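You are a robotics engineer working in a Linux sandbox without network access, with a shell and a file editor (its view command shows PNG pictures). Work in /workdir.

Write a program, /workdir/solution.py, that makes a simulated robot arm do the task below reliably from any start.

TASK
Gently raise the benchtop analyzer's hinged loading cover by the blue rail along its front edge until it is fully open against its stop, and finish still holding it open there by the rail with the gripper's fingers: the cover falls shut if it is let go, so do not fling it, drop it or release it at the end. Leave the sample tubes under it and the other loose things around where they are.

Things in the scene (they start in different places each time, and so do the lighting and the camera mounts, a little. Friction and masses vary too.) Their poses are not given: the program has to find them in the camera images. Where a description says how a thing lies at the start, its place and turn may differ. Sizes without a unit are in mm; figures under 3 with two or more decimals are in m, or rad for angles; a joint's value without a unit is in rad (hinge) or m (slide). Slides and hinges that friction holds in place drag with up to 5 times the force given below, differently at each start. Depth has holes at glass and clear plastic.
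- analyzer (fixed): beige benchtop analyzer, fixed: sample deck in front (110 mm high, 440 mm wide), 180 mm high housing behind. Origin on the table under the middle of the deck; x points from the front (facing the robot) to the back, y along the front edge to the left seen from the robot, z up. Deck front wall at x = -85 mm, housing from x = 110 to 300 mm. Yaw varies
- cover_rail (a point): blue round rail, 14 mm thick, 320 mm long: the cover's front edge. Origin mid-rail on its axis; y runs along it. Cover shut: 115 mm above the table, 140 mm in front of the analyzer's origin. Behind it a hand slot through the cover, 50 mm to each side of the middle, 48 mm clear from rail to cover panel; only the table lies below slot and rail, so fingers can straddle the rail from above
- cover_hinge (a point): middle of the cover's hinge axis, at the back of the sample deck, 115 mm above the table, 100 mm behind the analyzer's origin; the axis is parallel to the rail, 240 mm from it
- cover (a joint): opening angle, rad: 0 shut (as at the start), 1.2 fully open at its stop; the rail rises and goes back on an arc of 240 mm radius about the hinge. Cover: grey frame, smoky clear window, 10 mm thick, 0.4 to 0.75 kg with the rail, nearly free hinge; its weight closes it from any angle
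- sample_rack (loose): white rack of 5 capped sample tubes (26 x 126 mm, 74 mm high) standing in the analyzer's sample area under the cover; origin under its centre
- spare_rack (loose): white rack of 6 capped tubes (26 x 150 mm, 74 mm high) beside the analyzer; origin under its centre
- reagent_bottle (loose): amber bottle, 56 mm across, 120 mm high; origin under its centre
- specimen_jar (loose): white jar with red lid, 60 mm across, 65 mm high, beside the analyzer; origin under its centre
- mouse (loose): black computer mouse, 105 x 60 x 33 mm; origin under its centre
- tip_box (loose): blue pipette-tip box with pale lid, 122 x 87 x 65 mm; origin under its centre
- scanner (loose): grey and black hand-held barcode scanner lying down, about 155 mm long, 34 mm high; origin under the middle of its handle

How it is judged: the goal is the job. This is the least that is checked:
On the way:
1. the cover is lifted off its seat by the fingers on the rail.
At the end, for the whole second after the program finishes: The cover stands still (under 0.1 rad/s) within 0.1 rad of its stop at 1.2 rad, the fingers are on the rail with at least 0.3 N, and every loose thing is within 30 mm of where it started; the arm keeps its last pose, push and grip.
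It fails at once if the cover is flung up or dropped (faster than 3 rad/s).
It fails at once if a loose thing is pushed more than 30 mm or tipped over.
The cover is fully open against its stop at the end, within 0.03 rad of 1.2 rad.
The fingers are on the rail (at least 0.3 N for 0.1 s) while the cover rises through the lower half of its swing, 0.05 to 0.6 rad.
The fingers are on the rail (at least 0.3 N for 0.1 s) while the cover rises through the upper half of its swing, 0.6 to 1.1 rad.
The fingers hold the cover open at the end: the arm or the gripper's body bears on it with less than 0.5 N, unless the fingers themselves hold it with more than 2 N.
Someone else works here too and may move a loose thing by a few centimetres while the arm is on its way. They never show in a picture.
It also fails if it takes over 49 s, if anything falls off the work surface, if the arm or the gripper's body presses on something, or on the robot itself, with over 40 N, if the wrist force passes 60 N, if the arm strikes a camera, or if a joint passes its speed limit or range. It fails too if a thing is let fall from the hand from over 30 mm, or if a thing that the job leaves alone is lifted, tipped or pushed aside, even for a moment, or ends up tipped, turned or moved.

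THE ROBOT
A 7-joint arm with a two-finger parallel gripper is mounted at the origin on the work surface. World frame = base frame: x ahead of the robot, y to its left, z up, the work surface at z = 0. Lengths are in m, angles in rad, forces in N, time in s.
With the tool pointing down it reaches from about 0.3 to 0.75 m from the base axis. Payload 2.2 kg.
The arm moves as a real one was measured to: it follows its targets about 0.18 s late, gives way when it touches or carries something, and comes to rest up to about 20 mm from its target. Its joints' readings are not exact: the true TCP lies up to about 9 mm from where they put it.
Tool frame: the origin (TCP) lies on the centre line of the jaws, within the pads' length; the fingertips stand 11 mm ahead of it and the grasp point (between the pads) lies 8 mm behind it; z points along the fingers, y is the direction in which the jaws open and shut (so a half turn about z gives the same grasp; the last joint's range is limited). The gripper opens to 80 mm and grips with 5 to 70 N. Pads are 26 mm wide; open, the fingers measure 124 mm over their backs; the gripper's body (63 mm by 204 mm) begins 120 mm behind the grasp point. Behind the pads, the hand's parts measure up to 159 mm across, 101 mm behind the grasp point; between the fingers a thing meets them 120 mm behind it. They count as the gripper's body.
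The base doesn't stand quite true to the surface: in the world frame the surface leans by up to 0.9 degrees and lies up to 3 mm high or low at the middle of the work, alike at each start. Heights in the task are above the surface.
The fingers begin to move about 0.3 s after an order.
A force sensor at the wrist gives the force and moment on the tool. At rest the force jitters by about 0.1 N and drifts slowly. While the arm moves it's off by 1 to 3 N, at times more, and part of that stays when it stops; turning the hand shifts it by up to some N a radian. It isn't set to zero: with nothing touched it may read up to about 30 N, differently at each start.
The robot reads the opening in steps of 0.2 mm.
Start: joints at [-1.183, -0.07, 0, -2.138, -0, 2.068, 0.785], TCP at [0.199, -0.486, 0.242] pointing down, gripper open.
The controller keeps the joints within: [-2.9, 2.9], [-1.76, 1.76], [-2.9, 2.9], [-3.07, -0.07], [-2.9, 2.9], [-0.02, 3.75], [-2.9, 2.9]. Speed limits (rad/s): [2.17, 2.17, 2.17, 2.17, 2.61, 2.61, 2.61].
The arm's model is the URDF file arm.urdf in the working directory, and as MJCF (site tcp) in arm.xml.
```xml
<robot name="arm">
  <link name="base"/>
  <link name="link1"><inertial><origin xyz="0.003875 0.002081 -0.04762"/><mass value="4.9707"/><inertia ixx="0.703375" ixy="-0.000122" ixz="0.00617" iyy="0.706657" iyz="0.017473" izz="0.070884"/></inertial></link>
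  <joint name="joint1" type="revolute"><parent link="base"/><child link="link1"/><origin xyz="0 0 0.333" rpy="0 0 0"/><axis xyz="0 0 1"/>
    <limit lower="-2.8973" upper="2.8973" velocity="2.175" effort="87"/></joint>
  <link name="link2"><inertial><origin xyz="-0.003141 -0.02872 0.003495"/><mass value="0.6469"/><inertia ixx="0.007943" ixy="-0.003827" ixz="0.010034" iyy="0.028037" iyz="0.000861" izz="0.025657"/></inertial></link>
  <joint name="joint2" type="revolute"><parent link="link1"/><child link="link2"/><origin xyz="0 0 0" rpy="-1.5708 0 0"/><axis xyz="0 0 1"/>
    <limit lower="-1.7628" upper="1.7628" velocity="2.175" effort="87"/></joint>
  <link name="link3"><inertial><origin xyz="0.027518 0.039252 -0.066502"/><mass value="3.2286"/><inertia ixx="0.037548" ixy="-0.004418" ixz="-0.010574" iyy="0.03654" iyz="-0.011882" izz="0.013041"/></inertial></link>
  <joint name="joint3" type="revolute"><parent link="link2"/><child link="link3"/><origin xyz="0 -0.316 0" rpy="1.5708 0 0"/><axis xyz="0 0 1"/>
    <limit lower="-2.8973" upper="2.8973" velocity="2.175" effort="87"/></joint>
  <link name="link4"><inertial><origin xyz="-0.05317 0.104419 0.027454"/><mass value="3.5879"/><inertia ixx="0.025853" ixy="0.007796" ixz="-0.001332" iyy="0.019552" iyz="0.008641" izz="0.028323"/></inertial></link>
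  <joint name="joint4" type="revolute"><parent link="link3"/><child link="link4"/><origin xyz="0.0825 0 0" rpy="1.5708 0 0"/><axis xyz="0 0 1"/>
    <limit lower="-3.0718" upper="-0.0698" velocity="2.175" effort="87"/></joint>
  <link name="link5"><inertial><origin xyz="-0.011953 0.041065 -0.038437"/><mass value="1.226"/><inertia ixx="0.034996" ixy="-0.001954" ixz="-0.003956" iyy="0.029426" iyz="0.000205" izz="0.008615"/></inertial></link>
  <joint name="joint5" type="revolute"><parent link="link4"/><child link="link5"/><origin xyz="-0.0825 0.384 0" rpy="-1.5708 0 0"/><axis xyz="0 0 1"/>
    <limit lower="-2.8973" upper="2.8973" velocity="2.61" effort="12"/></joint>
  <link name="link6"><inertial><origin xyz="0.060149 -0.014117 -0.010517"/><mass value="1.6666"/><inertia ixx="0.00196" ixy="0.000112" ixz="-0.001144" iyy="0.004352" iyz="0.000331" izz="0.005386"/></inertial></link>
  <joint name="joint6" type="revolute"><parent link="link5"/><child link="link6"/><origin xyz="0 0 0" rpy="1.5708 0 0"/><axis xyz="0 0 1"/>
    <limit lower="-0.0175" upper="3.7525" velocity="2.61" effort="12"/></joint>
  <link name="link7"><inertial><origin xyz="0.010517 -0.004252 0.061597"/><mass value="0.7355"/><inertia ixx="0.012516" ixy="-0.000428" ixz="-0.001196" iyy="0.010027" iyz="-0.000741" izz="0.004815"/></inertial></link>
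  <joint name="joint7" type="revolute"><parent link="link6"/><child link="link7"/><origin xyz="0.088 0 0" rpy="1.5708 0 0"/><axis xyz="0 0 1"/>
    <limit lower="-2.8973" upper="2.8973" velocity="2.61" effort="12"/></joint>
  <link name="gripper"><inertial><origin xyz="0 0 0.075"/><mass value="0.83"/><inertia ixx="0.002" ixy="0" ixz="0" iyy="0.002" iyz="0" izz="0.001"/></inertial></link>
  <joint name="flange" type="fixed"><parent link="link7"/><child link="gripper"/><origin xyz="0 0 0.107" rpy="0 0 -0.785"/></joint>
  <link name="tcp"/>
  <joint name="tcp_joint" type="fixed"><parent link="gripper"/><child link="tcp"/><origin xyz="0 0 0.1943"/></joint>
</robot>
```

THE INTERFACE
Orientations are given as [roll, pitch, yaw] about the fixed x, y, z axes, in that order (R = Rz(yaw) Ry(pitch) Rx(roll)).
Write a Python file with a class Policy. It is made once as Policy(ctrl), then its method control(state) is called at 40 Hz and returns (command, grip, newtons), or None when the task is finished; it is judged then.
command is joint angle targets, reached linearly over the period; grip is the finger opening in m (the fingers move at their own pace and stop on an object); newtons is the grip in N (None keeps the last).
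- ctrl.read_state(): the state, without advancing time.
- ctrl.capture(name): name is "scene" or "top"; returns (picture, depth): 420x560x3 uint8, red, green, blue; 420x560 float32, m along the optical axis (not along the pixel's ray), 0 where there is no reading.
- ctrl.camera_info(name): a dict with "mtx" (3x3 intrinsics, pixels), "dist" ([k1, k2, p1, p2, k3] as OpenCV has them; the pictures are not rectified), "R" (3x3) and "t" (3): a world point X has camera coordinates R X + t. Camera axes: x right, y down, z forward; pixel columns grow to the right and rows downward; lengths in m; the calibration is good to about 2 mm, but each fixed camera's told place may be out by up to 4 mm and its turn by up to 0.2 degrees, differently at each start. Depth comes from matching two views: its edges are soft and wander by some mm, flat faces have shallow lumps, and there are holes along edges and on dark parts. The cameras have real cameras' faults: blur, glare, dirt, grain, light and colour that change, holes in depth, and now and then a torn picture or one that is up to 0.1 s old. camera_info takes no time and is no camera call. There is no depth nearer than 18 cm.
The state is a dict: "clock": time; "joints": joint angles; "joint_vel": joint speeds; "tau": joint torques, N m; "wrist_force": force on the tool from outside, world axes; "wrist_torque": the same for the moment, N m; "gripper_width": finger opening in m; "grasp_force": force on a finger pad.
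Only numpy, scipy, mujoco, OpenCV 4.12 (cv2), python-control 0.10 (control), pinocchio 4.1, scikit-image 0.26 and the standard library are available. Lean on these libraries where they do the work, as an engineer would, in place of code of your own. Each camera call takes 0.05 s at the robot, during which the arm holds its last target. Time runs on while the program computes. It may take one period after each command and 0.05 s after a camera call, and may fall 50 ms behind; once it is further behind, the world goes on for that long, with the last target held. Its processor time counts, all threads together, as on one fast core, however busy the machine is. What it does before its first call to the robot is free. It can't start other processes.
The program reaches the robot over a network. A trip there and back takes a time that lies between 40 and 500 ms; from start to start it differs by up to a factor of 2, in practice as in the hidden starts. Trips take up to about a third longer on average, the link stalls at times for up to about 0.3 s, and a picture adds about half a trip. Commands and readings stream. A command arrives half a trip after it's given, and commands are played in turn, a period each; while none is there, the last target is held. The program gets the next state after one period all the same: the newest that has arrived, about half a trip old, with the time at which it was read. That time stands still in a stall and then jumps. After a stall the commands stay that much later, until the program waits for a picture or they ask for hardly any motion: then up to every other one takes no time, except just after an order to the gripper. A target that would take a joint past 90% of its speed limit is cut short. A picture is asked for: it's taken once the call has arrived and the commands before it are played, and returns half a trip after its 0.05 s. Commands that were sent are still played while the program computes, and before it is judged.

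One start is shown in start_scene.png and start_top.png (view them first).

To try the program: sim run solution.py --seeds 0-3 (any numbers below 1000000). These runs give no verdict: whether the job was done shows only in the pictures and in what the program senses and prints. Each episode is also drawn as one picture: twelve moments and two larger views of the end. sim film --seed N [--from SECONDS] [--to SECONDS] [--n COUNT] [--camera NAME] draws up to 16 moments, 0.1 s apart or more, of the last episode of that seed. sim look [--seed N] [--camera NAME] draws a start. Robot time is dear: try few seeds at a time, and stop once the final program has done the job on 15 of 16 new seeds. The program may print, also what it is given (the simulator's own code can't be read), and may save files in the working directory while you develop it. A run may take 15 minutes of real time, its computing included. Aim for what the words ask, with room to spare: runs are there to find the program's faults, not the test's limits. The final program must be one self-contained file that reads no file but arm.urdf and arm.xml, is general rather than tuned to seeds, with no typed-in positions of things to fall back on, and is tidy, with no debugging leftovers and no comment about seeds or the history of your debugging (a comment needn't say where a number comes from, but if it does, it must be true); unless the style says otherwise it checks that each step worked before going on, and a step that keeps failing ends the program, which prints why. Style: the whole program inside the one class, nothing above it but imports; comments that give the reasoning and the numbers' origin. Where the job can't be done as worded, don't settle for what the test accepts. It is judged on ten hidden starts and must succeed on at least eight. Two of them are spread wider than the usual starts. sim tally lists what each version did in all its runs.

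View /workdir/start_scene.png

View /workdir/start_top.png

```bash
cd /workdir; ls -la; cat arm.xml; sim --help; nproc
```

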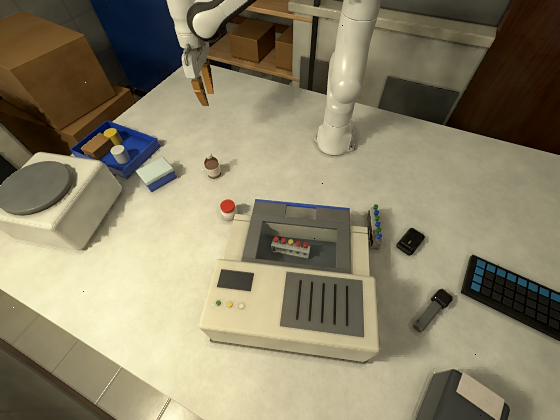

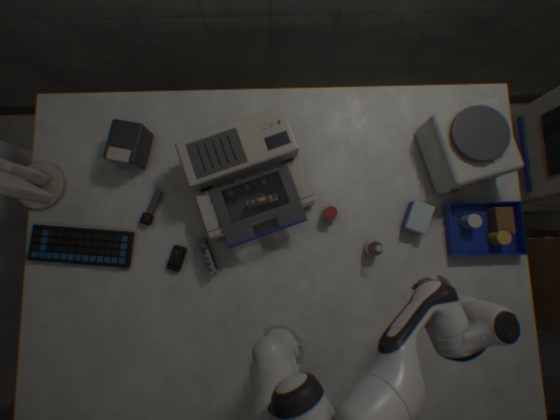

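```text
total 524
drwxr-xr-x  3 agent agent   4096 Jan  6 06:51 .
drwxr-xr-x 23 root  root    4096 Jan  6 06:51 ..
-rw-r--r--  1 agent agent   3568 Jan  1  1970 arm.urdf
-rw-r--r--  1 agent agent   2537 Jan  1  1970 arm.xml
drwxr-xr-x  2 agent agent   4096 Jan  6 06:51 pics
-rw-r--r--  1 agent agent 286024 Jan  1  1970 start_scene.png
-rw-r--r--  1 agent agent 227074 Jan  1  1970 start_top.png
<mujoco model="arm">
  <compiler angle="radian" eulerseq="XYZ"/>
  <worldbody>
    <body name="link1" pos="0 0 0.333" euler="0 0 0">
      <joint name="joint1" axis="0 0 1" range="-2.8973 2.8973" armature="0.14"/>
      <inertial pos="0.003875 0.002081 -0.04762" mass="4.9707" fullinertia="0.703375 0.706657 0.070884 -0.000122 0.00617 0.017473"/>
      <body name="link2" pos="0 0 0" euler="-1.5708 0 0">
        <joint name="joint2" axis="0 0 1" range="-1.7628 1.7628" armature="0.252"/>
        <inertial pos="-0.003141 -0.02872 0.003495" mass="0.6469" fullinertia="0.007943 0.028037 0.025657 -0.003827 0.010034 0.000861"/>
        <body name="link3" pos="0 -0.316 0" euler="1.5708 0 0">
          <joint name="joint3" axis="0 0 1" range="-2.8973 2.8973" armature="0.127"/>
          <inertial pos="0.027518 0.039252 -0.066502" mass="3.2286" fullinertia="0.037548 0.03654 0.013041 -0.004418 -0.010574 -0.011882"/>
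          <body name="link4" pos="0.0825 0 0" euler="1.5708 0 0">
            <joint name="joint4" axis="0 0 1" range="-3.0718 -0.0698" armature="0.0602"/>
            <inertial pos="-0.05317 0.104419 0.027454" mass="3.5879" fullinertia="0.025853 0.019552 0.028323 0.007796 -0.001332 0.008641"/>
            <body name="link5" pos="-0.0825 0.384 0" euler="-1.5708 0 0">
              <joint name="joint5" axis="0 0 1" range="-2.8973 2.8973" armature="0.0346"/>
              <inertial pos="-0.011953 0.041065 -0.038437" mass="1.226" fullinertia="0.034996 0.029426 0.008615 -0.001954 -0.003956 0.000205"/>
              <body name="link6" pos="0 0 0" euler="1.5708 0 0">
                <joint name="joint6" axis="0 0 1" range="-0.0175 3.7525" armature="0.0386"/>
                <inertial pos="0.060149 -0.014117 -0.010517" mass="1.6666" fullinertia="0.00196 0.004352 0.005386 0.000112 -0.001144 0.000331"/>
                <body name="link7" pos="0.088 0 0" euler="1.5708 0 0">
                  <joint name="joint7" axis="0 0 1" range="-2.8973 2.8973" armature="0.025"/>
                  <inertial pos="0.010517 -0.004252 0.061597" mass="0.7355" fullinertia="0.012516 0.010027 0.004815 -0.000428 -0.001196 -0.000741"/>
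                  <body name="gripper" pos="0 0 0.107" euler="0 0 -0.785">
                    <inertial pos="0 0 0.075" mass="0.83" diaginertia="0.002 0.002 0.001"/>
                    <site name="tcp" pos="0 0 0.1943"/>
                  </body>
                </body>
              </body>
            </body>
          </body>
        </body>
      </body>
    </body>
  </worldbody>
</mujoco>usage: sim [-h] {run,look,film,tally} ...

positional arguments:
  {run,look,film,tally}

options:
  -h, --help            show this help message and exit
4
```

```bash
cd /workdir; sim run --help; sim look --help; sim film --help; mkdir -p data; cat > grab.py <<'E'
import numpy as np, pickle, time, os
class Policy:
    def __init__(s, ctrl):
        s.c=ctrl
        d={'st':ctrl.read_state()}
        for n in ('scene','top'):
            d[n+'_info']=ctrl.camera_info(n)
            d[n]=[]
            for i in range(3):
                d[n].append(ctrl.capture(n)); print(ctrl.read_state()['clock'])
        k=len(os.listdir('/workdir/data'))
        pickle.dump(d,open('/workdir/data/%d_%d.pkl'%(k,os.getpid()),'wb'))
        print(d['st'],d['scene_info'],d['top_info'])
    def control(s,st): return None
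E
sim run grab.py --seeds 0-5; ls data pics
```

```text
usage: sim run [-h] [--seeds SEEDS] [--film] program

positional arguments:
  program

options:
  -h, --help     show this help message and exit
  --seeds SEEDS
  --film
usage: sim look [-h] [--seed SEED] [--camera CAMERA]

options:
  -h, --help       show this help message and exit
  --seed SEED
  --camera CAMERA
usage: sim film [-h] [--seed SEED] [--from START] [--to STOP] [--n N]
                [--camera CAMERA]

options:
  -h, --help       show this help message and exit
  --seed SEED
  --from START
  --to STOP
  --n N
  --camera CAMERA
seed 0: ran (2.75 s, 0.25 s of it while the program computed)
  peaks (forces smoothed over 0.04 s; joint_speed as a share of its limit): {'wrist_N': 0.07, 'joint_speed': 0.0}
  printed:
    0.15
    0.3833
    0.5833
    0.775
    0.9667
    1.3
    {'clock': 0.0, 'joints': array([-1.18302777e+00, -6.04054450e-02,  5.32649213e-05, -2.13743367e+00,
           -1.85424066e-05,  2.06795352e+00,  7.85052485e-01]), 'joint_vel': array([-1.48439226e-03, -7.26814338e-04, -1.32011466e-03, -7.66756803e-05,
            7.97049099e-04,  2.15515210e-03,  7.76029151e-05]), 'tau': array([ -0.20766619, -29.38724521,  -0.26538457,  23.53425588,
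             0.56235509,   2.63742851,  -0.05661928]), 'wrist_force': array([  3.82727829,   7.40609542, -12.40840321]), 'wrist_torque': array([ 0.2310371 , -0.00671681,  0.06568819]), 'grasp_force': 0.0, 'gripper_width': 0.080514} {'mtx': array([[287.7,   0. , 279.5],
           [  0. , 287.7, 209.5],
           [  0. ,   0. ,   1. ]]), 'dist': array([-0.0076,  0.0103,  0.    ,  0.    ,  0.    ]), 'R': array([[-0.41997362,  0.90750513,  0.0075227 ],
           [ 0.75496896,  0.3539592 , -0.55202785],
           [-0.50363084, -0.22615773, -0.83379174]]), 't': array([ 0.23475527, -0.3136735 ,  1.32259169])} {'mtx': array([[305.56166667,   0.        , 277.63916667],
           [  0.        , 305.56166667, 214.47      ],
           [  0.        ,   0.        ,   1.        ]]), 'dist': array([0., 0., 0., 0., 0.]), 'R': array([[ 0.01251665, -0.99990763, -0.00529755],
           [-0.99465032, -0.0119072 , -0.10261074],
           [ 0.10253819,  0.00655355, -0.99470748]]), 't': array([-0.03322302,  0.50616398,  1.23547758])}
seed 1: ran (2.35 s, 0.05 s of it while the program computed)
  peaks (forces smoothed over 0.04 s; joint_speed as a share of its limit): {'wrist_N': 0.07, 'joint_speed': 0.0}
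  printed:
    0.125
    0.35
    0.5167
    0.675
    0.8417
    1.0167
    {'clock': 0.0, 'joints': array([-1.18299412e+00, -6.03746005e-02,  6.32797282e-06, -2.13746717e+00,
           -9.03486532e-06,  2.06804254e+00,  7.84985960e-01]), 'joint_vel': array([-0.00129713, -0.00025123,  0.00112314,  0.00103118,  0.0009578 ,
            0.00118309,  0.00044449]), 'tau': array([ -0.20633499, -29.37733981,  -0.26062268,  23.54604716,
             0.5711787 ,   2.64123288,  -0.05677437]), 'wrist_force': array([ 1.11672238, -7.02475012, -3.19871144]), 'wrist_torque': array([ 0.01742147, -0.00866374,  0.01163776]), 'grasp_force': 0.0, 'gripper_width': 0.080514} {'mtx': array([[287.7,   0. , 279.5],
           [  0. , 287.7, 209.5],
           [  0. ,   0. ,   1. ]]), 'dist': array([-0.0076,  0.0103,  0.    ,  0.    ,  0.    ]), 'R': array([[-0.45735031,  0.88923464, -0.00961443],
           [ 0.75688043,  0.38355667, -0.52916566],
           [-0.46686476, -0.24929105, -0.84846406]]), 't': array([ 0.26614254, -0.33645189,  1.30316374])} {'mtx': array([[305.56166667,   0.        , 277.63916667],
           [  0.        , 305.56166667, 214.47      ],
           [  0.        ,   0.        ,   1.        ]]), 'dist': array([0., 0., 0., 0., 0.]), 'R': array([[ 0.01407268, -0.99968362,  0.02084759],
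           [-0.994296  , -0.01619526, -0.10541909],
           [ 0.10572337, -0.01924515, -0.99420933]]), 't': array([-0.0469729 ,  0.50998169,  1.21659161])}
seed 2: ran (3.11 s, 0.2 s of it while the program computed)
  peaks (forces smoothed over 0.04 s; joint_speed as a share of its limit): {'wrist_N': 0.07, 'joint_speed': 0.0}
  printed:
    0.2417
    0.5083
    0.7833
    1.05
    1.4667
    1.7333
    {'clock': 0.0, 'joints': array([-1.18294882e+00, -6.03734485e-02,  2.79744573e-05, -2.13743681e+00,
           -4.56523053e-05,  2.06806955e+00,  7.85008390e-01]), 'joint_vel': array([ 5.94519158e-04,  2.59724122e-04,  5.07915358e-04, -1.01028311e-03,
            7.99712100e-04,  5.29666016e-04,  4.86337827e-05]), 'tau': array([ -0.20784489, -29.38643185,  -0.27542709,  23.53414784,
             0.56506878,   2.63810078,  -0.06733354]), 'wrist_force': array([ -0.28570809,  -2.7062161 , -10.63905639]), 'wrist_torque': array([ 0.06590068, -0.15693409,  0.03707452]), 'grasp_force': 0.0, 'gripper_width': 0.080514} {'mtx': array([[287.7,   0. , 279.5],
           [  0. , 287.7, 209.5],
           [  0. ,   0. ,   1. ]]), 'dist': array([-0.0076,  0.0103,  0.    ,  0.    ,  0.    ]), 'R': array([[-0.46661161,  0.88436598,  0.01305423],
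           [ 0.74052332,  0.39870246, -0.54098203],
           [-0.48363086, -0.24276154, -0.84093283]]), 't': array([ 0.24662897, -0.31014014,  1.30251812])} {'mtx': array([[305.56166667,   0.        , 277.63916667],
           [  0.        , 305.56166667, 214.47      ],
           [  0.        ,   0.        ,   1.        ]]), 'dist': array([0., 0., 0., 0., 0.]), 'R': array([[ 2.84288086e-03, -9.99407624e-01, -3.42975094e-02],
           [-9.95155135e-01,  5.43195270e-04, -9.83156221e-02],
           [ 9.82760126e-02,  3.44108422e-02, -9.94564085e-01]]), 't': array([-7.00717172e-04,  4.97574923e-01,  1.22087877e+00])}
seed 3: ran (2.67 s, 0.23 s of it while the program computed)
  peaks (forces smoothed over 0.04 s; joint_speed as a share of its limit): {'wrist_N': 0.07, 'joint_speed': 0.0}
  printed:
    0.1417
    0.3417
    0.5167
    0.7083
    0.9
    1.0917
    {'clock': 0.0, 'joints': array([-1.18298146e+00, -6.03795043e-02, -5.64143199e-06, -2.13744064e+00,
            3.62631825e-05,  2.06802481e+00,  7.85019003e-01]), 'joint_vel': array([-7.39433789e-05,  5.12468420e-04, -5.12253751e-04, -7.12115990e-04,
            1.79280201e-04, -5.68158220e-04, -1.18368057e-04]), 'tau': array([ -0.19778832, -29.3822019 ,  -0.27025559,  23.5251017 ,
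             0.56481126,   2.64385012,  -0.05470707]), 'wrist_force': array([ 3.48486531, -0.03069776,  0.29285198]), 'wrist_torque': array([-0.00461877, -0.04813431,  0.02342204]), 'grasp_force': 0.0, 'gripper_width': 0.080514} {'mtx': array([[287.7,   0. , 279.5],
           [  0. , 287.7, 209.5],
           [  0. ,   0. ,   1. ]]), 'dist': array([-0.0076,  0.0103,  0.    ,  0.    ,  0.    ]), 'R': array([[-0.47257625,  0.88128885, -0.00128577],
           [ 0.7308169 ,  0.39107201, -0.55943663],
           [-0.49252243, -0.26531613, -0.82887213]]), 't': array([ 0.27407941, -0.29431602,  1.31283357])} {'mtx': array([[305.56166667,   0.        , 277.63916667],
           [  0.        , 305.56166667, 214.47      ],
           [  0.        ,   0.        ,   1.        ]]), 'dist': array([0., 0., 0., 0., 0.]), 'R': array([[ 0.01399141, -0.99981275, -0.01336773],
           [-0.99792048, -0.01312117, -0.0631074 ],
           [ 0.06292018,  0.01422289, -0.99791721]]), 't': array([-0.03641545,  0.48493361,  1.26816248])}
seed 4: ran (2.58 s)
  peaks (forces smoothed over 0.04 s; joint_speed as a share of its limit): {'wrist_N': 0.07, 'joint_speed': 0.0}
  printed:
    0.1583
    0.375
    0.5833
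    0.8
    1.0167
    1.225
    {'clock': 0.0, 'joints': array([-1.18298619e+00, -6.03731835e-02,  1.84704422e-05, -2.13741365e+00,
           -2.01413892e-06,  2.06802252e+00,  7.84945967e-01]), 'joint_vel': array([-5.74039806e-04, -7.65129961e-04, -8.47450220e-04,  2.25348034e-04,
            6.70434482e-04, -4.54921495e-05, -1.21688413e-04]), 'tau': array([ -0.20429016, -29.39444834,  -0.27387535,  23.53596438,
             0.56030517,   2.65114104,  -0.06973313]), 'wrist_force': array([-8.65412226, -0.7086348 , -2.6264668 ]), 'wrist_torque': array([-0.03244894,  0.23341599,  0.07540955]), 'grasp_force': 0.0, 'gripper_width': 0.080514} {'mtx': array([[287.7,   0. , 279.5],
           [  0. , 287.7, 209.5],
           [  0. ,   0. ,   1. ]]), 'dist': array([-0.0076,  0.0103,  0.    ,  0.    ,  0.    ]), 'R': array([[-0.43716784,  0.89926499,  0.01437903],
           [ 0.72174443,  0.36031777, -0.59097891],
           [-0.53662767, -0.247979  , -0.80655884]]), 't': array([ 0.24078713, -0.26724652,  1.33855409])} {'mtx': array([[305.56166667,   0.        , 277.63916667],
           [  0.        , 305.56166667, 214.47      ],
           [  0.        ,   0.        ,   1.        ]]), 'dist': array([0., 0., 0., 0., 0.]), 'R': array([[-0.02691604, -0.99961281, -0.00705429],
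           [-0.99456468,  0.02748883, -0.10042641],
           [ 0.10058144,  0.00431286, -0.99491948]]), 't': array([-0.02332637,  0.52242497,  1.24220256])}
seed 5: ran (2.88 s)
  peaks (forces smoothed over 0.04 s; joint_speed as a share of its limit): {'wrist_N': 0.07, 'joint_speed': 0.0}
  printed:
    0.2
    0.4583
    0.725
    0.9833
    1.25
    1.5167
    {'clock': 0.0, 'joints': array([-1.18297892e+00, -6.04088709e-02,  9.71903090e-06, -2.13749196e+00,
            4.37944465e-06,  2.06798023e+00,  7.84935773e-01]), 'joint_vel': array([-8.31901412e-04, -1.33162153e-03,  1.29891276e-04, -9.66389251e-05,
            7.43758371e-04, -1.40411496e-03, -8.64171243e-04]), 'tau': array([ -0.20015864, -29.39685419,  -0.26479688,  23.5205423 ,
             0.55851771,   2.63564078,  -0.05257703]), 'wrist_force': array([ 1.71558342, -8.71862685, -1.69722784]), 'wrist_torque': array([-0.58648936, -0.06179984, -0.2632322 ]), 'grasp_force': 0.0, 'gripper_width': 0.080514} {'mtx': array([[287.7,   0. , 279.5],
           [  0. , 287.7, 209.5],
           [  0. ,   0. ,   1. ]]), 'dist': array([-0.0076,  0.0103,  0.    ,  0.    ,  0.    ]), 'R': array([[-0.45557733,  0.89019305,  0.00237248],
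           [ 0.73353742,  0.37691241, -0.56556157],
           [-0.50435319, -0.25591673, -0.82470266]]), 't': array([ 0.26738126, -0.30096566,  1.32876208])} {'mtx': array([[305.56166667,   0.        , 277.63916667],
           [  0.        , 305.56166667, 214.47      ],
           [  0.        ,   0.        ,   1.        ]]), 'dist': array([0., 0., 0., 0., 0.]), 'R': array([[-5.55729241e-03, -9.99984442e-01,  4.82649570e-04],
           [-9.95705787e-01,  5.48891131e-03, -9.24113538e-02],
           [ 9.24072668e-02, -9.94133885e-04, -9.95720799e-01]]), 't': array([-0.03352928,  0.50006561,  1.25477705])}
6 run
data:
0_932.pkl
1_930.pkl
2_931.pkl
3_934.pkl
4_2170.pkl
5_2171.pkl

pics:
```

```bash
cd /workdir; cat > view.py <<'E'
import pickle,glob,cv2,numpy as np
rows=[]
for f in sorted(glob.glob('data/*'))[:6]:
    d=pickle.load(open(f,'rb'))
    r=[]
    for n in ('scene','top'):
        im,dep=d[n][0]; I=d[n+'_info']
        p=I['mtx']@(I['R']@[.55,0,.1]+I['t']); u,v=(p[:2]/p[2]).astype(int)
        r.append(cv2.resize(im[v-80:v+80,u-120:u+120,::-1],None,fx=2,fy=2,interpolation=cv2.INTER_CUBIC))
        vv,uu=np.mgrid[:420,:560]
        P=(np.stack([uu,vv,np.ones_like(uu)],-1)@np.linalg.inv(I['mtx']).T*dep[...,None]-I['t'])@I['R']
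        z=cv2.applyColorMap(np.clip((P[...,2]+.02)/.22*255,0,255).astype(np.uint8),cv2.COLORMAP_TURBO); z[dep==0]=0
        r.append(cv2.resize(z[v-80:v+80,u-120:u+120],None,fx=2,fy=2,interpolation=cv2.INTER_NEAREST))
    rows.append(np.hstack(r))
cv2.imwrite('v.png',np.vstack(rows))
E
python view.py
```

View /workdir/v.png

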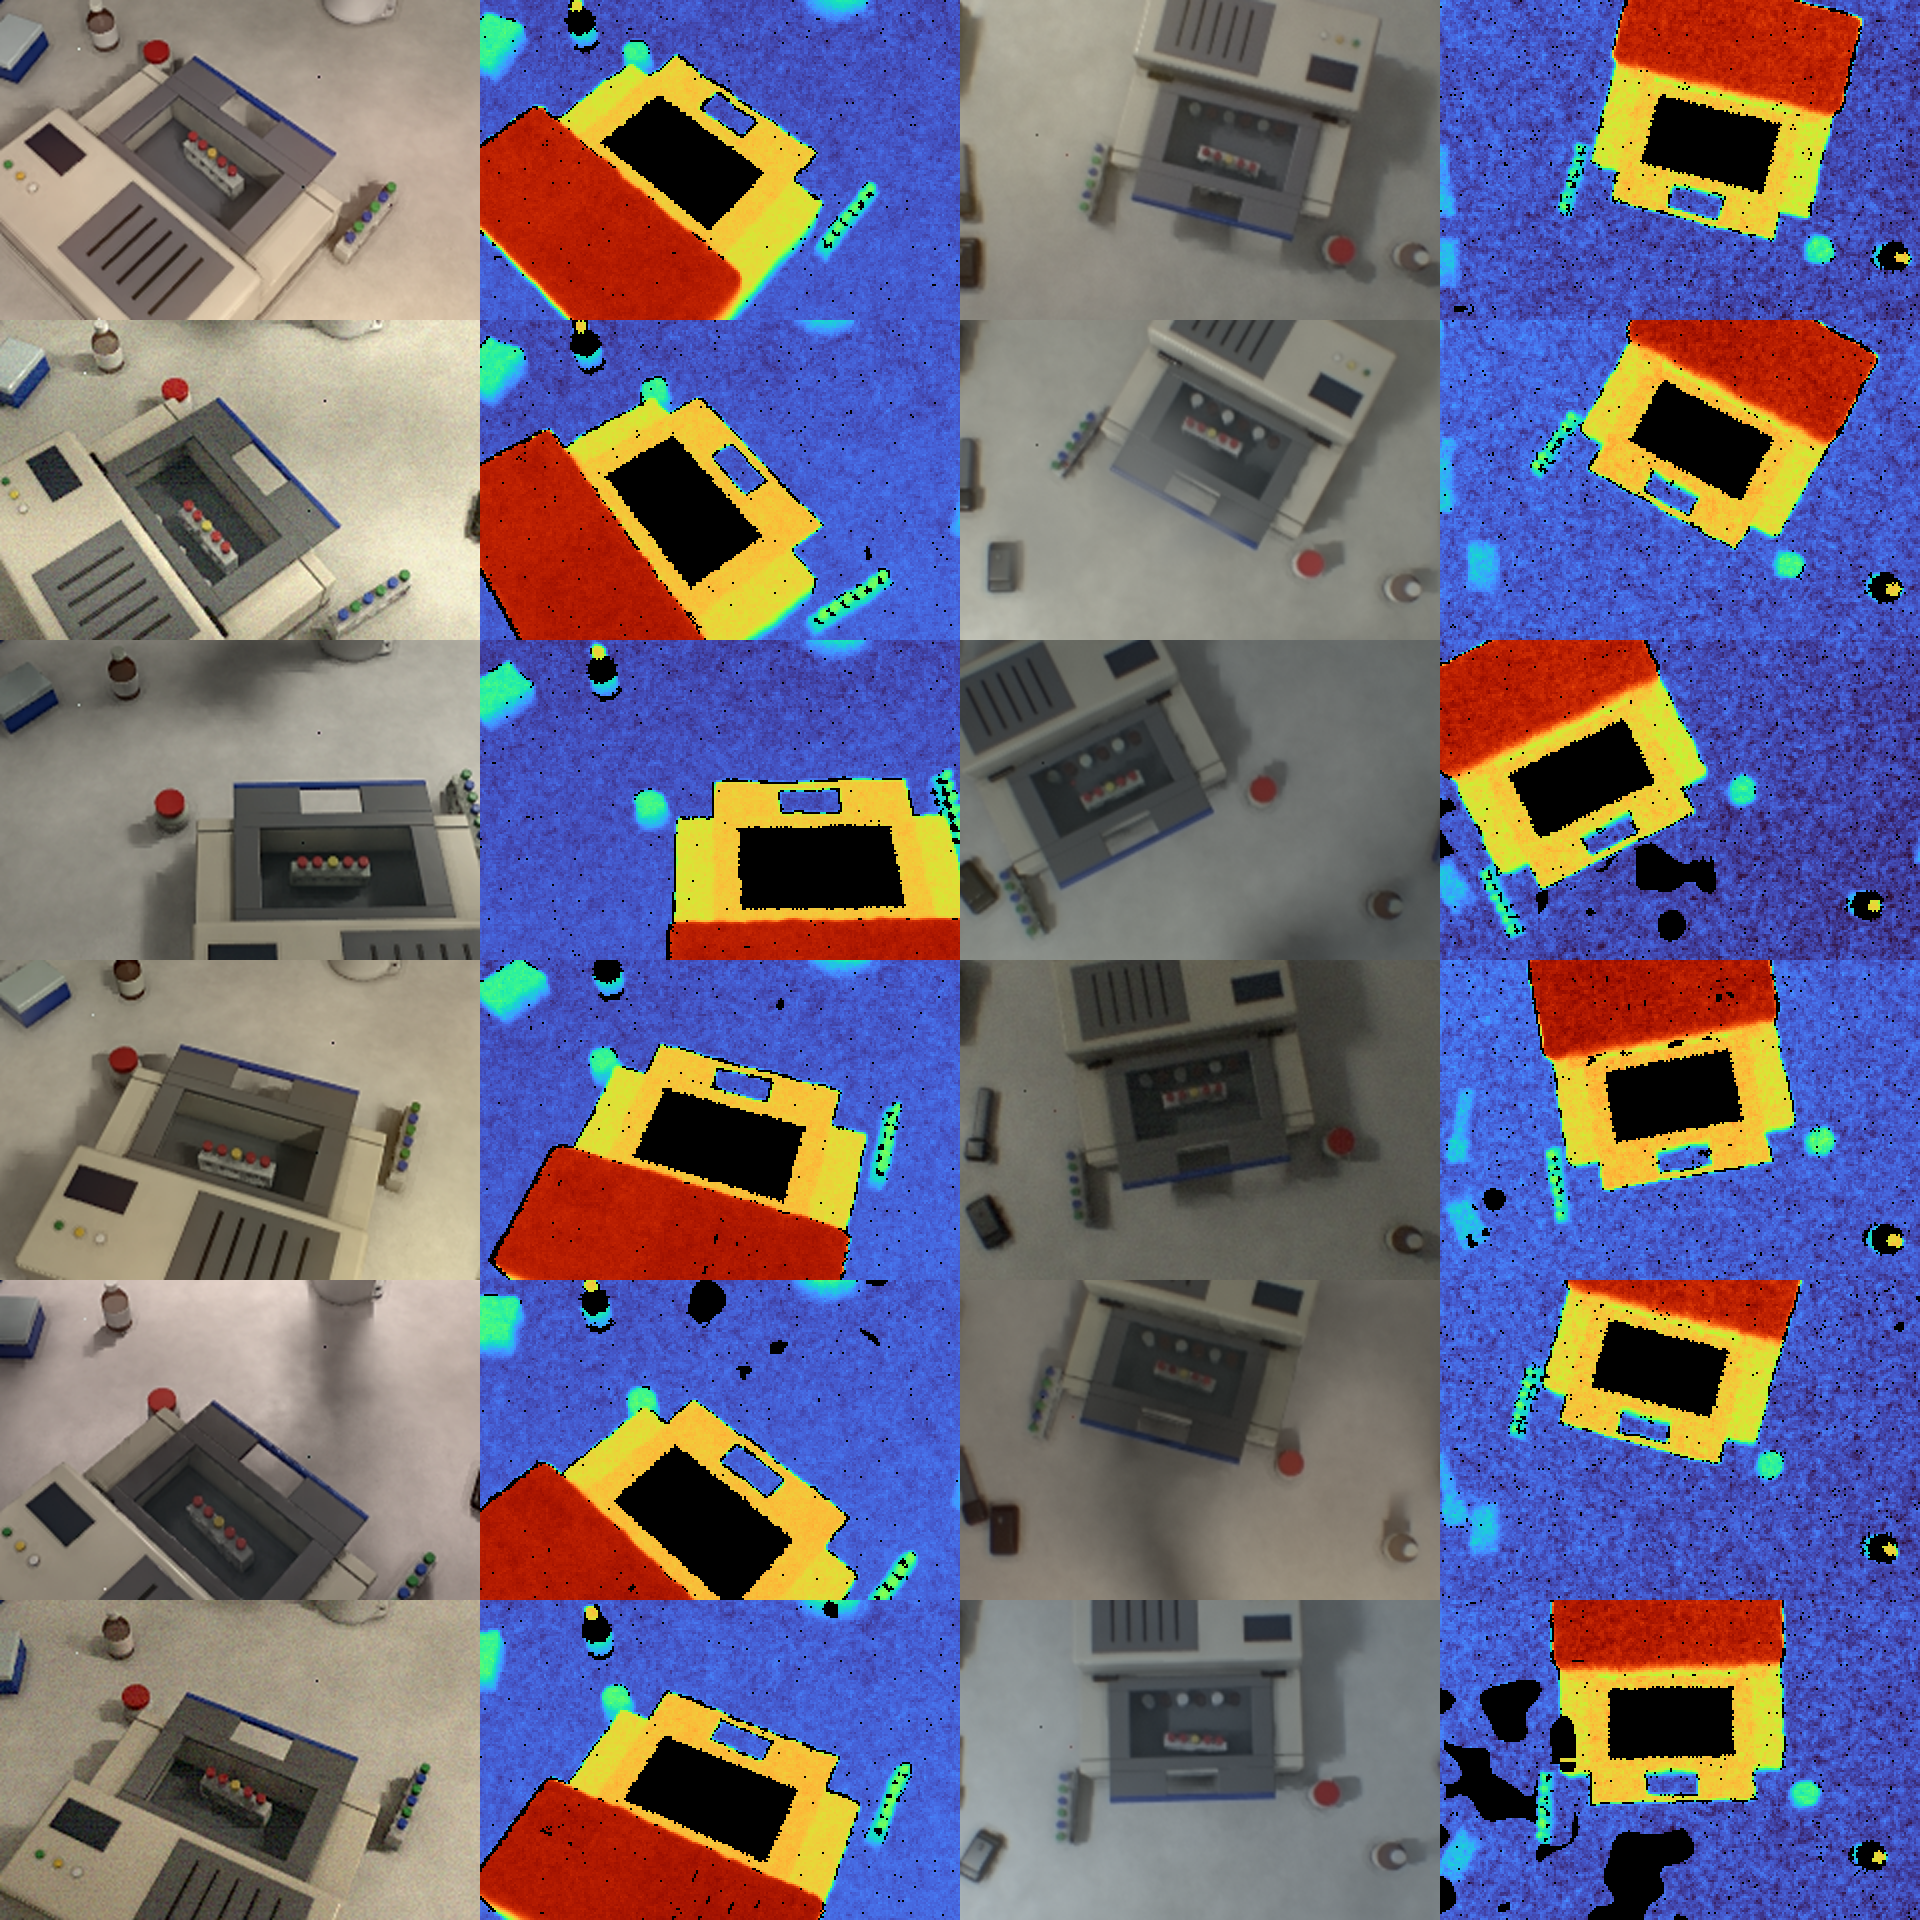

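```bash
cd /workdir; cat > perc.py <<'E'
import pickle,glob,cv2,numpy as np,time
def rays(I):
    vv,uu=np.mgrid[:420,:560]
    n=cv2.undistortPoints(np.stack([uu,vv],-1).reshape(-1,1,2).astype(np.float32),I['mtx'],I['dist']).reshape(420,560,2)
    return np.dstack([n,np.ones((420,560))])@I['R'], -I['R'].T@I['t']
out=[]
for f in sorted(glob.glob('data/*')):
    d=pickle.load(open(f,'rb'))
    r=[]
    for n in ('scene','top'):
      D,C=rays(d[n+'_info'])
      for k,(im,dep) in enumerate(d[n]):
        P=C+D*dep[...,None]
        m=(dep>0)&(abs(P[...,2])<.03)&(P[...,0]>.15)&(P[...,0]<.9)&(abs(P[...,1])<.5)
        Q=P[m][::7]; A=np.c_[Q[:,:2],np.ones(len(Q))]; keep=np.ones(len(Q),bool)
        for tol in (.015,.008,.005):
            pl=np.linalg.lstsq(A[keep],Q[keep,2],rcond=None)[0]; keep=abs(A@pl-Q[:,2])<tol
        N=np.r_[-pl[:2],1]
        H=P@N-pl[2]
        s=(pl[2]+.117-C@N)/(D@N); X=C+D*s[...,None]
        f32=im.astype(np.float32); w=np.median(f32[m],0); g=f32/w
        b=(g[...,2]-(g[...,0]+g[...,1])/2)/(g.sum(-1)/3+.1)
        mask=(b>.3)
        nl,lab,stt,_=cv2.connectedComponentsWithStats(mask.astype(np.uint8))
        for l in range(1,nl):
            if stt[l,4]<40: continue
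            p=X[lab==l]; c=p.mean(0); u,sv,vt=np.linalg.svd(p-c,full_matrices=False); t=(p-c)@vt[0]
            if .25<np.ptp(t)<.4 and sv[1]/len(p)**.5<.01:
                a=vt[0]*np.sign(vt[0,1])
                cov=(dep>0)&(abs(H-.12)<.012)&(np.linalg.norm(P-c,axis=-1)<.14)
                hs=(dep>0)&(abs(H-.18)<.02)&(np.linalg.norm(P-c,axis=-1)<.5)
                print(f,n,np.round((c+vt[0]*(t.max()+t.min())/2)*1e3,1),'yaw %.3f len %.3f w %.4f'%(np.arctan2(-a[0],a[1]),np.ptp(t),sv[1]/len(p)**.5),np.round(pl*1e3,1),'tab %.1f'%(1e3*pl@[.5,0,1]),np.round([np.median(H[cov]),np.median(H[hs])],4), np.round(C,2))
        if k==0: r.append(np.clip(b*255,0,255).astype(np.uint8))
    out.append(np.hstack(r))
cv2.imwrite('v.png',np.vstack([np.hstack(out[i:i+2]) for i in (0,2,4)]))
E
python perc.py
```

View /workdir/v.png

```text
data/0_932.pkl scene [443.  -22.4 117.7] yaw -0.230 len 0.320 w 0.0038 [ 5.9  3.  -1.8] tab 1.1 [0.1198 0.1801] [0.99 0.22 0.92]
data/0_932.pkl scene [443.  -22.5 117.6] yaw -0.230 len 0.320 w 0.0039 [ 5.5  3.3 -1.7] tab 1.0 [0.1196 0.1804] [0.99 0.22 0.92]
data/0_932.pkl scene [443.  -22.4 117.8] yaw -0.231 len 0.320 w 0.0038 [ 5.7  3.2 -1.7] tab 1.2 [0.1194 0.18  ] [0.99 0.22 0.92]
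data/0_932.pkl top [  746.4 -1006.5   112.8] yaw -1.569 len 0.304 w 0.0061 [ 3.9  4.2 -2.8] tab -0.9 [0.1242 0.1832] [ 0.4  -0.05  1.3 ]
data/0_932.pkl top [441.3 -25.2 115.8] yaw -0.234 len 0.312 w 0.0038 [ 3.9  4.2 -2.8] tab -0.9 [0.12   0.1806] [ 0.4  -0.05  1.3 ]
data/0_932.pkl top [  746.1 -1005.7   113.7] yaw -1.568 len 0.304 w 0.0061 [ 4.1  3.5 -2.8] tab -0.7 [0.1145 0.1844] [ 0.4  -0.05  1.3 ]
data/0_932.pkl top [441.2 -25.2 115.9] yaw -0.233 len 0.312 w 0.0037 [ 4.1  3.5 -2.8] tab -0.7 [0.1189 0.1803] [ 0.4  -0.05  1.3 ]
data/0_932.pkl top [  746.1 -1005.9   113.6] yaw -1.567 len 0.304 w 0.0061 [ 4.8  4.  -3. ] tab -0.6 [0.1217 0.1837] [ 0.4  -0.05  1.3 ]
data/0_932.pkl top [441.3 -25.2 116. ] yaw -0.234 len 0.312 w 0.0038 [ 4.8  4.  -3. ] tab -0.6 [0.1193 0.1798] [ 0.4  -0.05  1.3 ]
data/1_930.pkl scene [498.1  32.1 119.8] yaw -0.486 len 0.322 w 0.0034 [4.4 7.1 0.3] tab 2.5 [0.1199 0.1806] [1.   0.2  0.93]
data/1_930.pkl scene [497.9  32.1 119.7] yaw -0.487 len 0.322 w 0.0034 [4.8 7.4 0.1] tab 2.5 [0.1198 0.1807] [1.   0.2  0.93]
data/1_930.pkl scene [497.9  32.1 119.8] yaw -0.487 len 0.322 w 0.0033 [4.7 7.5 0.2] tab 2.5 [0.1199 0.1807] [1.   0.2  0.93]
data/1_930.pkl top [ 735.3 -996.9  116.9] yaw 1.570 len 0.303 w 0.0054 [4.  4.2 1.1] tab 3.1 [0.1264 0.1853] [ 0.38 -0.04  1.28]
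data/1_930.pkl top [  73.2 -469.9  116.4] yaw 0.769 len 0.291 w 0.0057 [4.  4.2 1.1] tab 3.1 [   nan 0.1759] [ 0.38 -0.04  1.28]
data/1_930.pkl top [ 735.5 -997.4  116.2] yaw -1.571 len 0.303 w 0.0055 [4.  4.8 1.1] tab 3.1 [0.1248 0.1844] [ 0.38 -0.04  1.28]
data/1_930.pkl top [  69.7 -466.   116.1] yaw 0.776 len 0.280 w 0.0053 [4.  4.8 1.1] tab 3.1 [0.1296 0.1815] [ 0.38 -0.04  1.28]
data/1_930.pkl top [ 735.7 -997.9  115.6] yaw 1.568 len 0.303 w 0.0055 [2.8 5.3 1.8] tab 3.2 [0.1229 0.1821] [ 0.38 -0.04  1.28]
data/1_930.pkl top [  69.8 -465.8  116.5] yaw 0.775 len 0.280 w 0.0054 [2.8 5.3 1.8] tab 3.2 [   nan 0.1831] [ 0.38 -0.04  1.28]
data/2_931.pkl scene [463.4 119.9 118. ] yaw 0.486 len 0.316 w 0.0035 [ 6.7  6.3 -2.9] tab 0.5 [0.1193 0.1798] [0.98 0.22 0.93]
data/2_931.pkl scene [463.3 119.9 117.9] yaw 0.487 len 0.316 w 0.0034 [ 6.3  6.2 -2.8] tab 0.4 [0.1197 0.1801] [0.98 0.22 0.93]
data/2_931.pkl scene [463.3 119.8 117.9] yaw 0.486 len 0.316 w 0.0035 [ 7.   6.5 -3.1] tab 0.4 [0.1198 0.1798] [0.98 0.22 0.93]
data/2_931.pkl top [ 737.7 -985.4  107.6] yaw -1.567 len 0.303 w 0.0061 [ 6.   8.3 -5.6] tab -2.6 [0.1154 0.1862] [ 0.38 -0.02  1.26]
data/2_931.pkl top [458.3 122.  115.1] yaw 0.487 len 0.314 w 0.0030 [ 6.   8.3 -5.6] tab -2.6 [0.1196 0.1802] [ 0.38 -0.02  1.26]
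data/2_931.pkl top [  68.8 -490.7  107.7] yaw 0.829 len 0.256 w 0.0033 [ 6.   8.3 -5.6] tab -2.6 [ nan 0.18] [ 0.38 -0.02  1.26]
data/2_931.pkl top [ 738.  -986.4  106.7] yaw -1.567 len 0.304 w 0.0060 [ 5.7  9.3 -5.4] tab -2.5 [0.1248 0.1801] [ 0.38 -0.02  1.26]
data/2_931.pkl top [458.2 121.9 115.4] yaw 0.486 len 0.314 w 0.0030 [ 5.7  9.3 -5.4] tab -2.5 [0.1188 0.1798] [ 0.38 -0.02  1.26]
data/2_931.pkl top [ 738.1 -986.5  106.5] yaw -1.565 len 0.304 w 0.0061 [ 6.5  9.8 -5.7] tab -2.4 [0.1241 0.1839] [ 0.38 -0.02  1.26]
data/2_931.pkl top [458.3 121.9 115.5] yaw 0.487 len 0.313 w 0.0030 [ 6.5  9.8 -5.7] tab -2.4 [0.1192 0.1794] [ 0.38 -0.02  1.26]
data/3_934.pkl scene [449.7  -6.9 119.5] yaw 0.180 len 0.316 w 0.0036 [4.3 7.4 0.6] tab 2.8 [0.1196 0.1801] [0.97 0.22 0.92]
data/3_934.pkl scene [449.8  -6.9 119.5] yaw 0.180 len 0.316 w 0.0037 [3.7 7.3 0.9] tab 2.8 [0.1198 0.1802] [0.97 0.22 0.92]
data/3_934.pkl scene [449.7  -6.9 119.6] yaw 0.180 len 0.316 w 0.0036 [3.6 7.2 1. ] tab 2.8 [0.1193 0.1802] [0.97 0.22 0.92]
data/3_934.pkl top [ 735.6 -992.4  117.2] yaw -1.569 len 0.299 w 0.0059 [6.3 5.8 1.3] tab 4.4 [0.1275 0.1852] [ 0.38 -0.04  1.26]
data/3_934.pkl top [453.8  -8.5 121.1] yaw 0.177 len 0.312 w 0.0040 [6.3 5.8 1.3] tab 4.4 [0.1198 0.1795] [ 0.38 -0.04  1.26]
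data/3_934.pkl top [  72.7 -468.9  116. ] yaw 0.795 len 0.274 w 0.0041 [6.3 5.8 1.3] tab 4.4 [0.1297 0.181 ] [ 0.38 -0.04  1.26]
data/3_934.pkl top [ 735.8 -992.9  116.7] yaw -1.569 len 0.299 w 0.0058 [5.6 6.1 1.7] tab 4.5 [0.1264 0.1841] [ 0.38 -0.04  1.26]
data/3_934.pkl top [453.9  -8.4 121.2] yaw 0.176 len 0.312 w 0.0040 [5.6 6.1 1.7] tab 4.5 [0.1193 0.1797] [ 0.38 -0.04  1.26]
data/3_934.pkl top [  70.2 -465.9  116.2] yaw 0.777 len 0.288 w 0.0057 [5.6 6.1 1.7] tab 4.5 [   nan 0.1813] [ 0.38 -0.04  1.26]
data/3_934.pkl top [ 735.7 -992.9  116.8] yaw -1.569 len 0.299 w 0.0058 [6.1 6.2 1.4] tab 4.5 [0.1248 0.1847] [ 0.38 -0.04  1.26]
data/3_934.pkl top [453.8  -8.5 121.1] yaw 0.176 len 0.312 w 0.0039 [6.1 6.2 1.4] tab 4.5 [0.1198 0.1795] [ 0.38 -0.04  1.26]
data/3_934.pkl top [  80.4 -477.1  116. ] yaw 0.809 len 0.257 w 0.0035 [6.1 6.2 1.4] tab 4.5 [   nan 0.1764] [ 0.38 -0.04  1.26]
data/4_2170.pkl scene [556.8  80.4 121.4] yaw -0.277 len 0.318 w 0.0031 [4.3 4.7 1.6] tab 3.7 [0.1194 0.1807] [1.02 0.21 0.92]
data/4_2170.pkl scene [556.9  80.4 121.4] yaw -0.277 len 0.318 w 0.0032 [4.4 5.  1.6] tab 3.8 [0.12   0.1806] [1.02 0.21 0.92]
data/4_2170.pkl scene [556.9  80.4 121.4] yaw -0.276 len 0.318 w 0.0032 [4.5 4.6 1.5] tab 3.8 [0.1196 0.1805] [1.02 0.21 0.92]
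data/4_2170.pkl top [ 736.6 -996.7  113.1] yaw 1.566 len 0.302 w 0.0061 [ 4.8  5.8 -1.7] tab 0.8 [0.1204 0.1845] [ 0.39 -0.04  1.29]
data/4_2170.pkl top [553.1  83.5 118.5] yaw -0.284 len 0.312 w 0.0034 [ 4.8  5.8 -1.7] tab 0.8 [0.1189 0.1794] [ 0.39 -0.04  1.29]
data/4_2170.pkl top [ 736.4 -996.3  113.6] yaw 1.565 len 0.302 w 0.0061 [ 4.1  5.2 -1.2] tab 0.8 [0.1191 0.1848] [ 0.39 -0.04  1.29]
data/4_2170.pkl top [553.3  83.5 118.5] yaw -0.284 len 0.312 w 0.0034 [ 4.1  5.2 -1.2] tab 0.8 [0.1187 0.1795] [ 0.39 -0.04  1.29]
data/4_2170.pkl top [ 736.5 -996.6  113.3] yaw 1.564 len 0.302 w 0.0060 [ 3.4  5.3 -0.9] tab 0.8 [0.1203 0.1854] [ 0.39 -0.04  1.29]
data/4_2170.pkl top [553.2  83.5 118.4] yaw -0.284 len 0.312 w 0.0033 [ 3.4  5.3 -0.9] tab 0.8 [0.1188 0.1798] [ 0.39 -0.04  1.29]
data/5_2171.pkl scene [478.9  13.9 121.8] yaw 0.026 len 0.319 w 0.0036 [3.3 4.2 3.2] tab 4.8 [0.1198 0.1804] [1.01 0.22 0.92]
data/5_2171.pkl scene [479.   14.9 121.8] yaw 0.027 len 0.317 w 0.0036 [3.7 4.3 2.9] tab 4.8 [0.1196 0.1804] [1.01 0.22 0.92]
data/5_2171.pkl scene [478.9  14.3 121.8] yaw 0.026 len 0.315 w 0.0035 [3.8 4.4 2.9] tab 4.8 [0.1195 0.1803] [1.01 0.22 0.92]
data/5_2171.pkl top [ 736.5 -998.5  113.2] yaw 1.570 len 0.300 w 0.0055 [ 5.   5.7 -1.8] tab 0.7 [0.1237 0.1832] [ 0.38 -0.04  1.3 ]
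data/5_2171.pkl top [476.8  18.3 117.7] yaw 0.022 len 0.313 w 0.0034 [ 5.   5.7 -1.8] tab 0.7 [0.1201 0.1802] [ 0.38 -0.04  1.3 ]
data/5_2171.pkl top [ 736.4 -998.2  113.6] yaw 1.568 len 0.300 w 0.0054 [ 4.6  5.6 -1.1] tab 1.1 [0.1234 0.1841] [ 0.38 -0.04  1.3 ]
data/5_2171.pkl top [476.7  18.3 118.1] yaw 0.022 len 0.313 w 0.0034 [ 4.6  5.6 -1.1] tab 1.1 [0.1193 0.1799] [ 0.38 -0.04  1.3 ]
data/5_2171.pkl top [ 736.2 -997.8  114.2] yaw 1.570 len 0.300 w 0.0054 [ 5.4  4.9 -1.9] tab 0.8 [0.1254 0.1849] [ 0.38 -0.04  1.3 ]
data/5_2171.pkl top [476.8  18.3 117.8] yaw 0.021 len 0.313 w 0.0034 [ 5.4  4.9 -1.9] tab 0.8 [0.1197 0.1799] [ 0.38 -0.04  1.3 ]
numpy/_core/fromnumeric.py:3860: RuntimeWarning: Mean of empty slice.
  return _methods._mean(a, axis=axis, dtype=dtype,
numpy/_core/_methods.py:144: RuntimeWarning: invalid value encountered in scalar divide
  ret = ret.dtype.type(ret / rcount)
```

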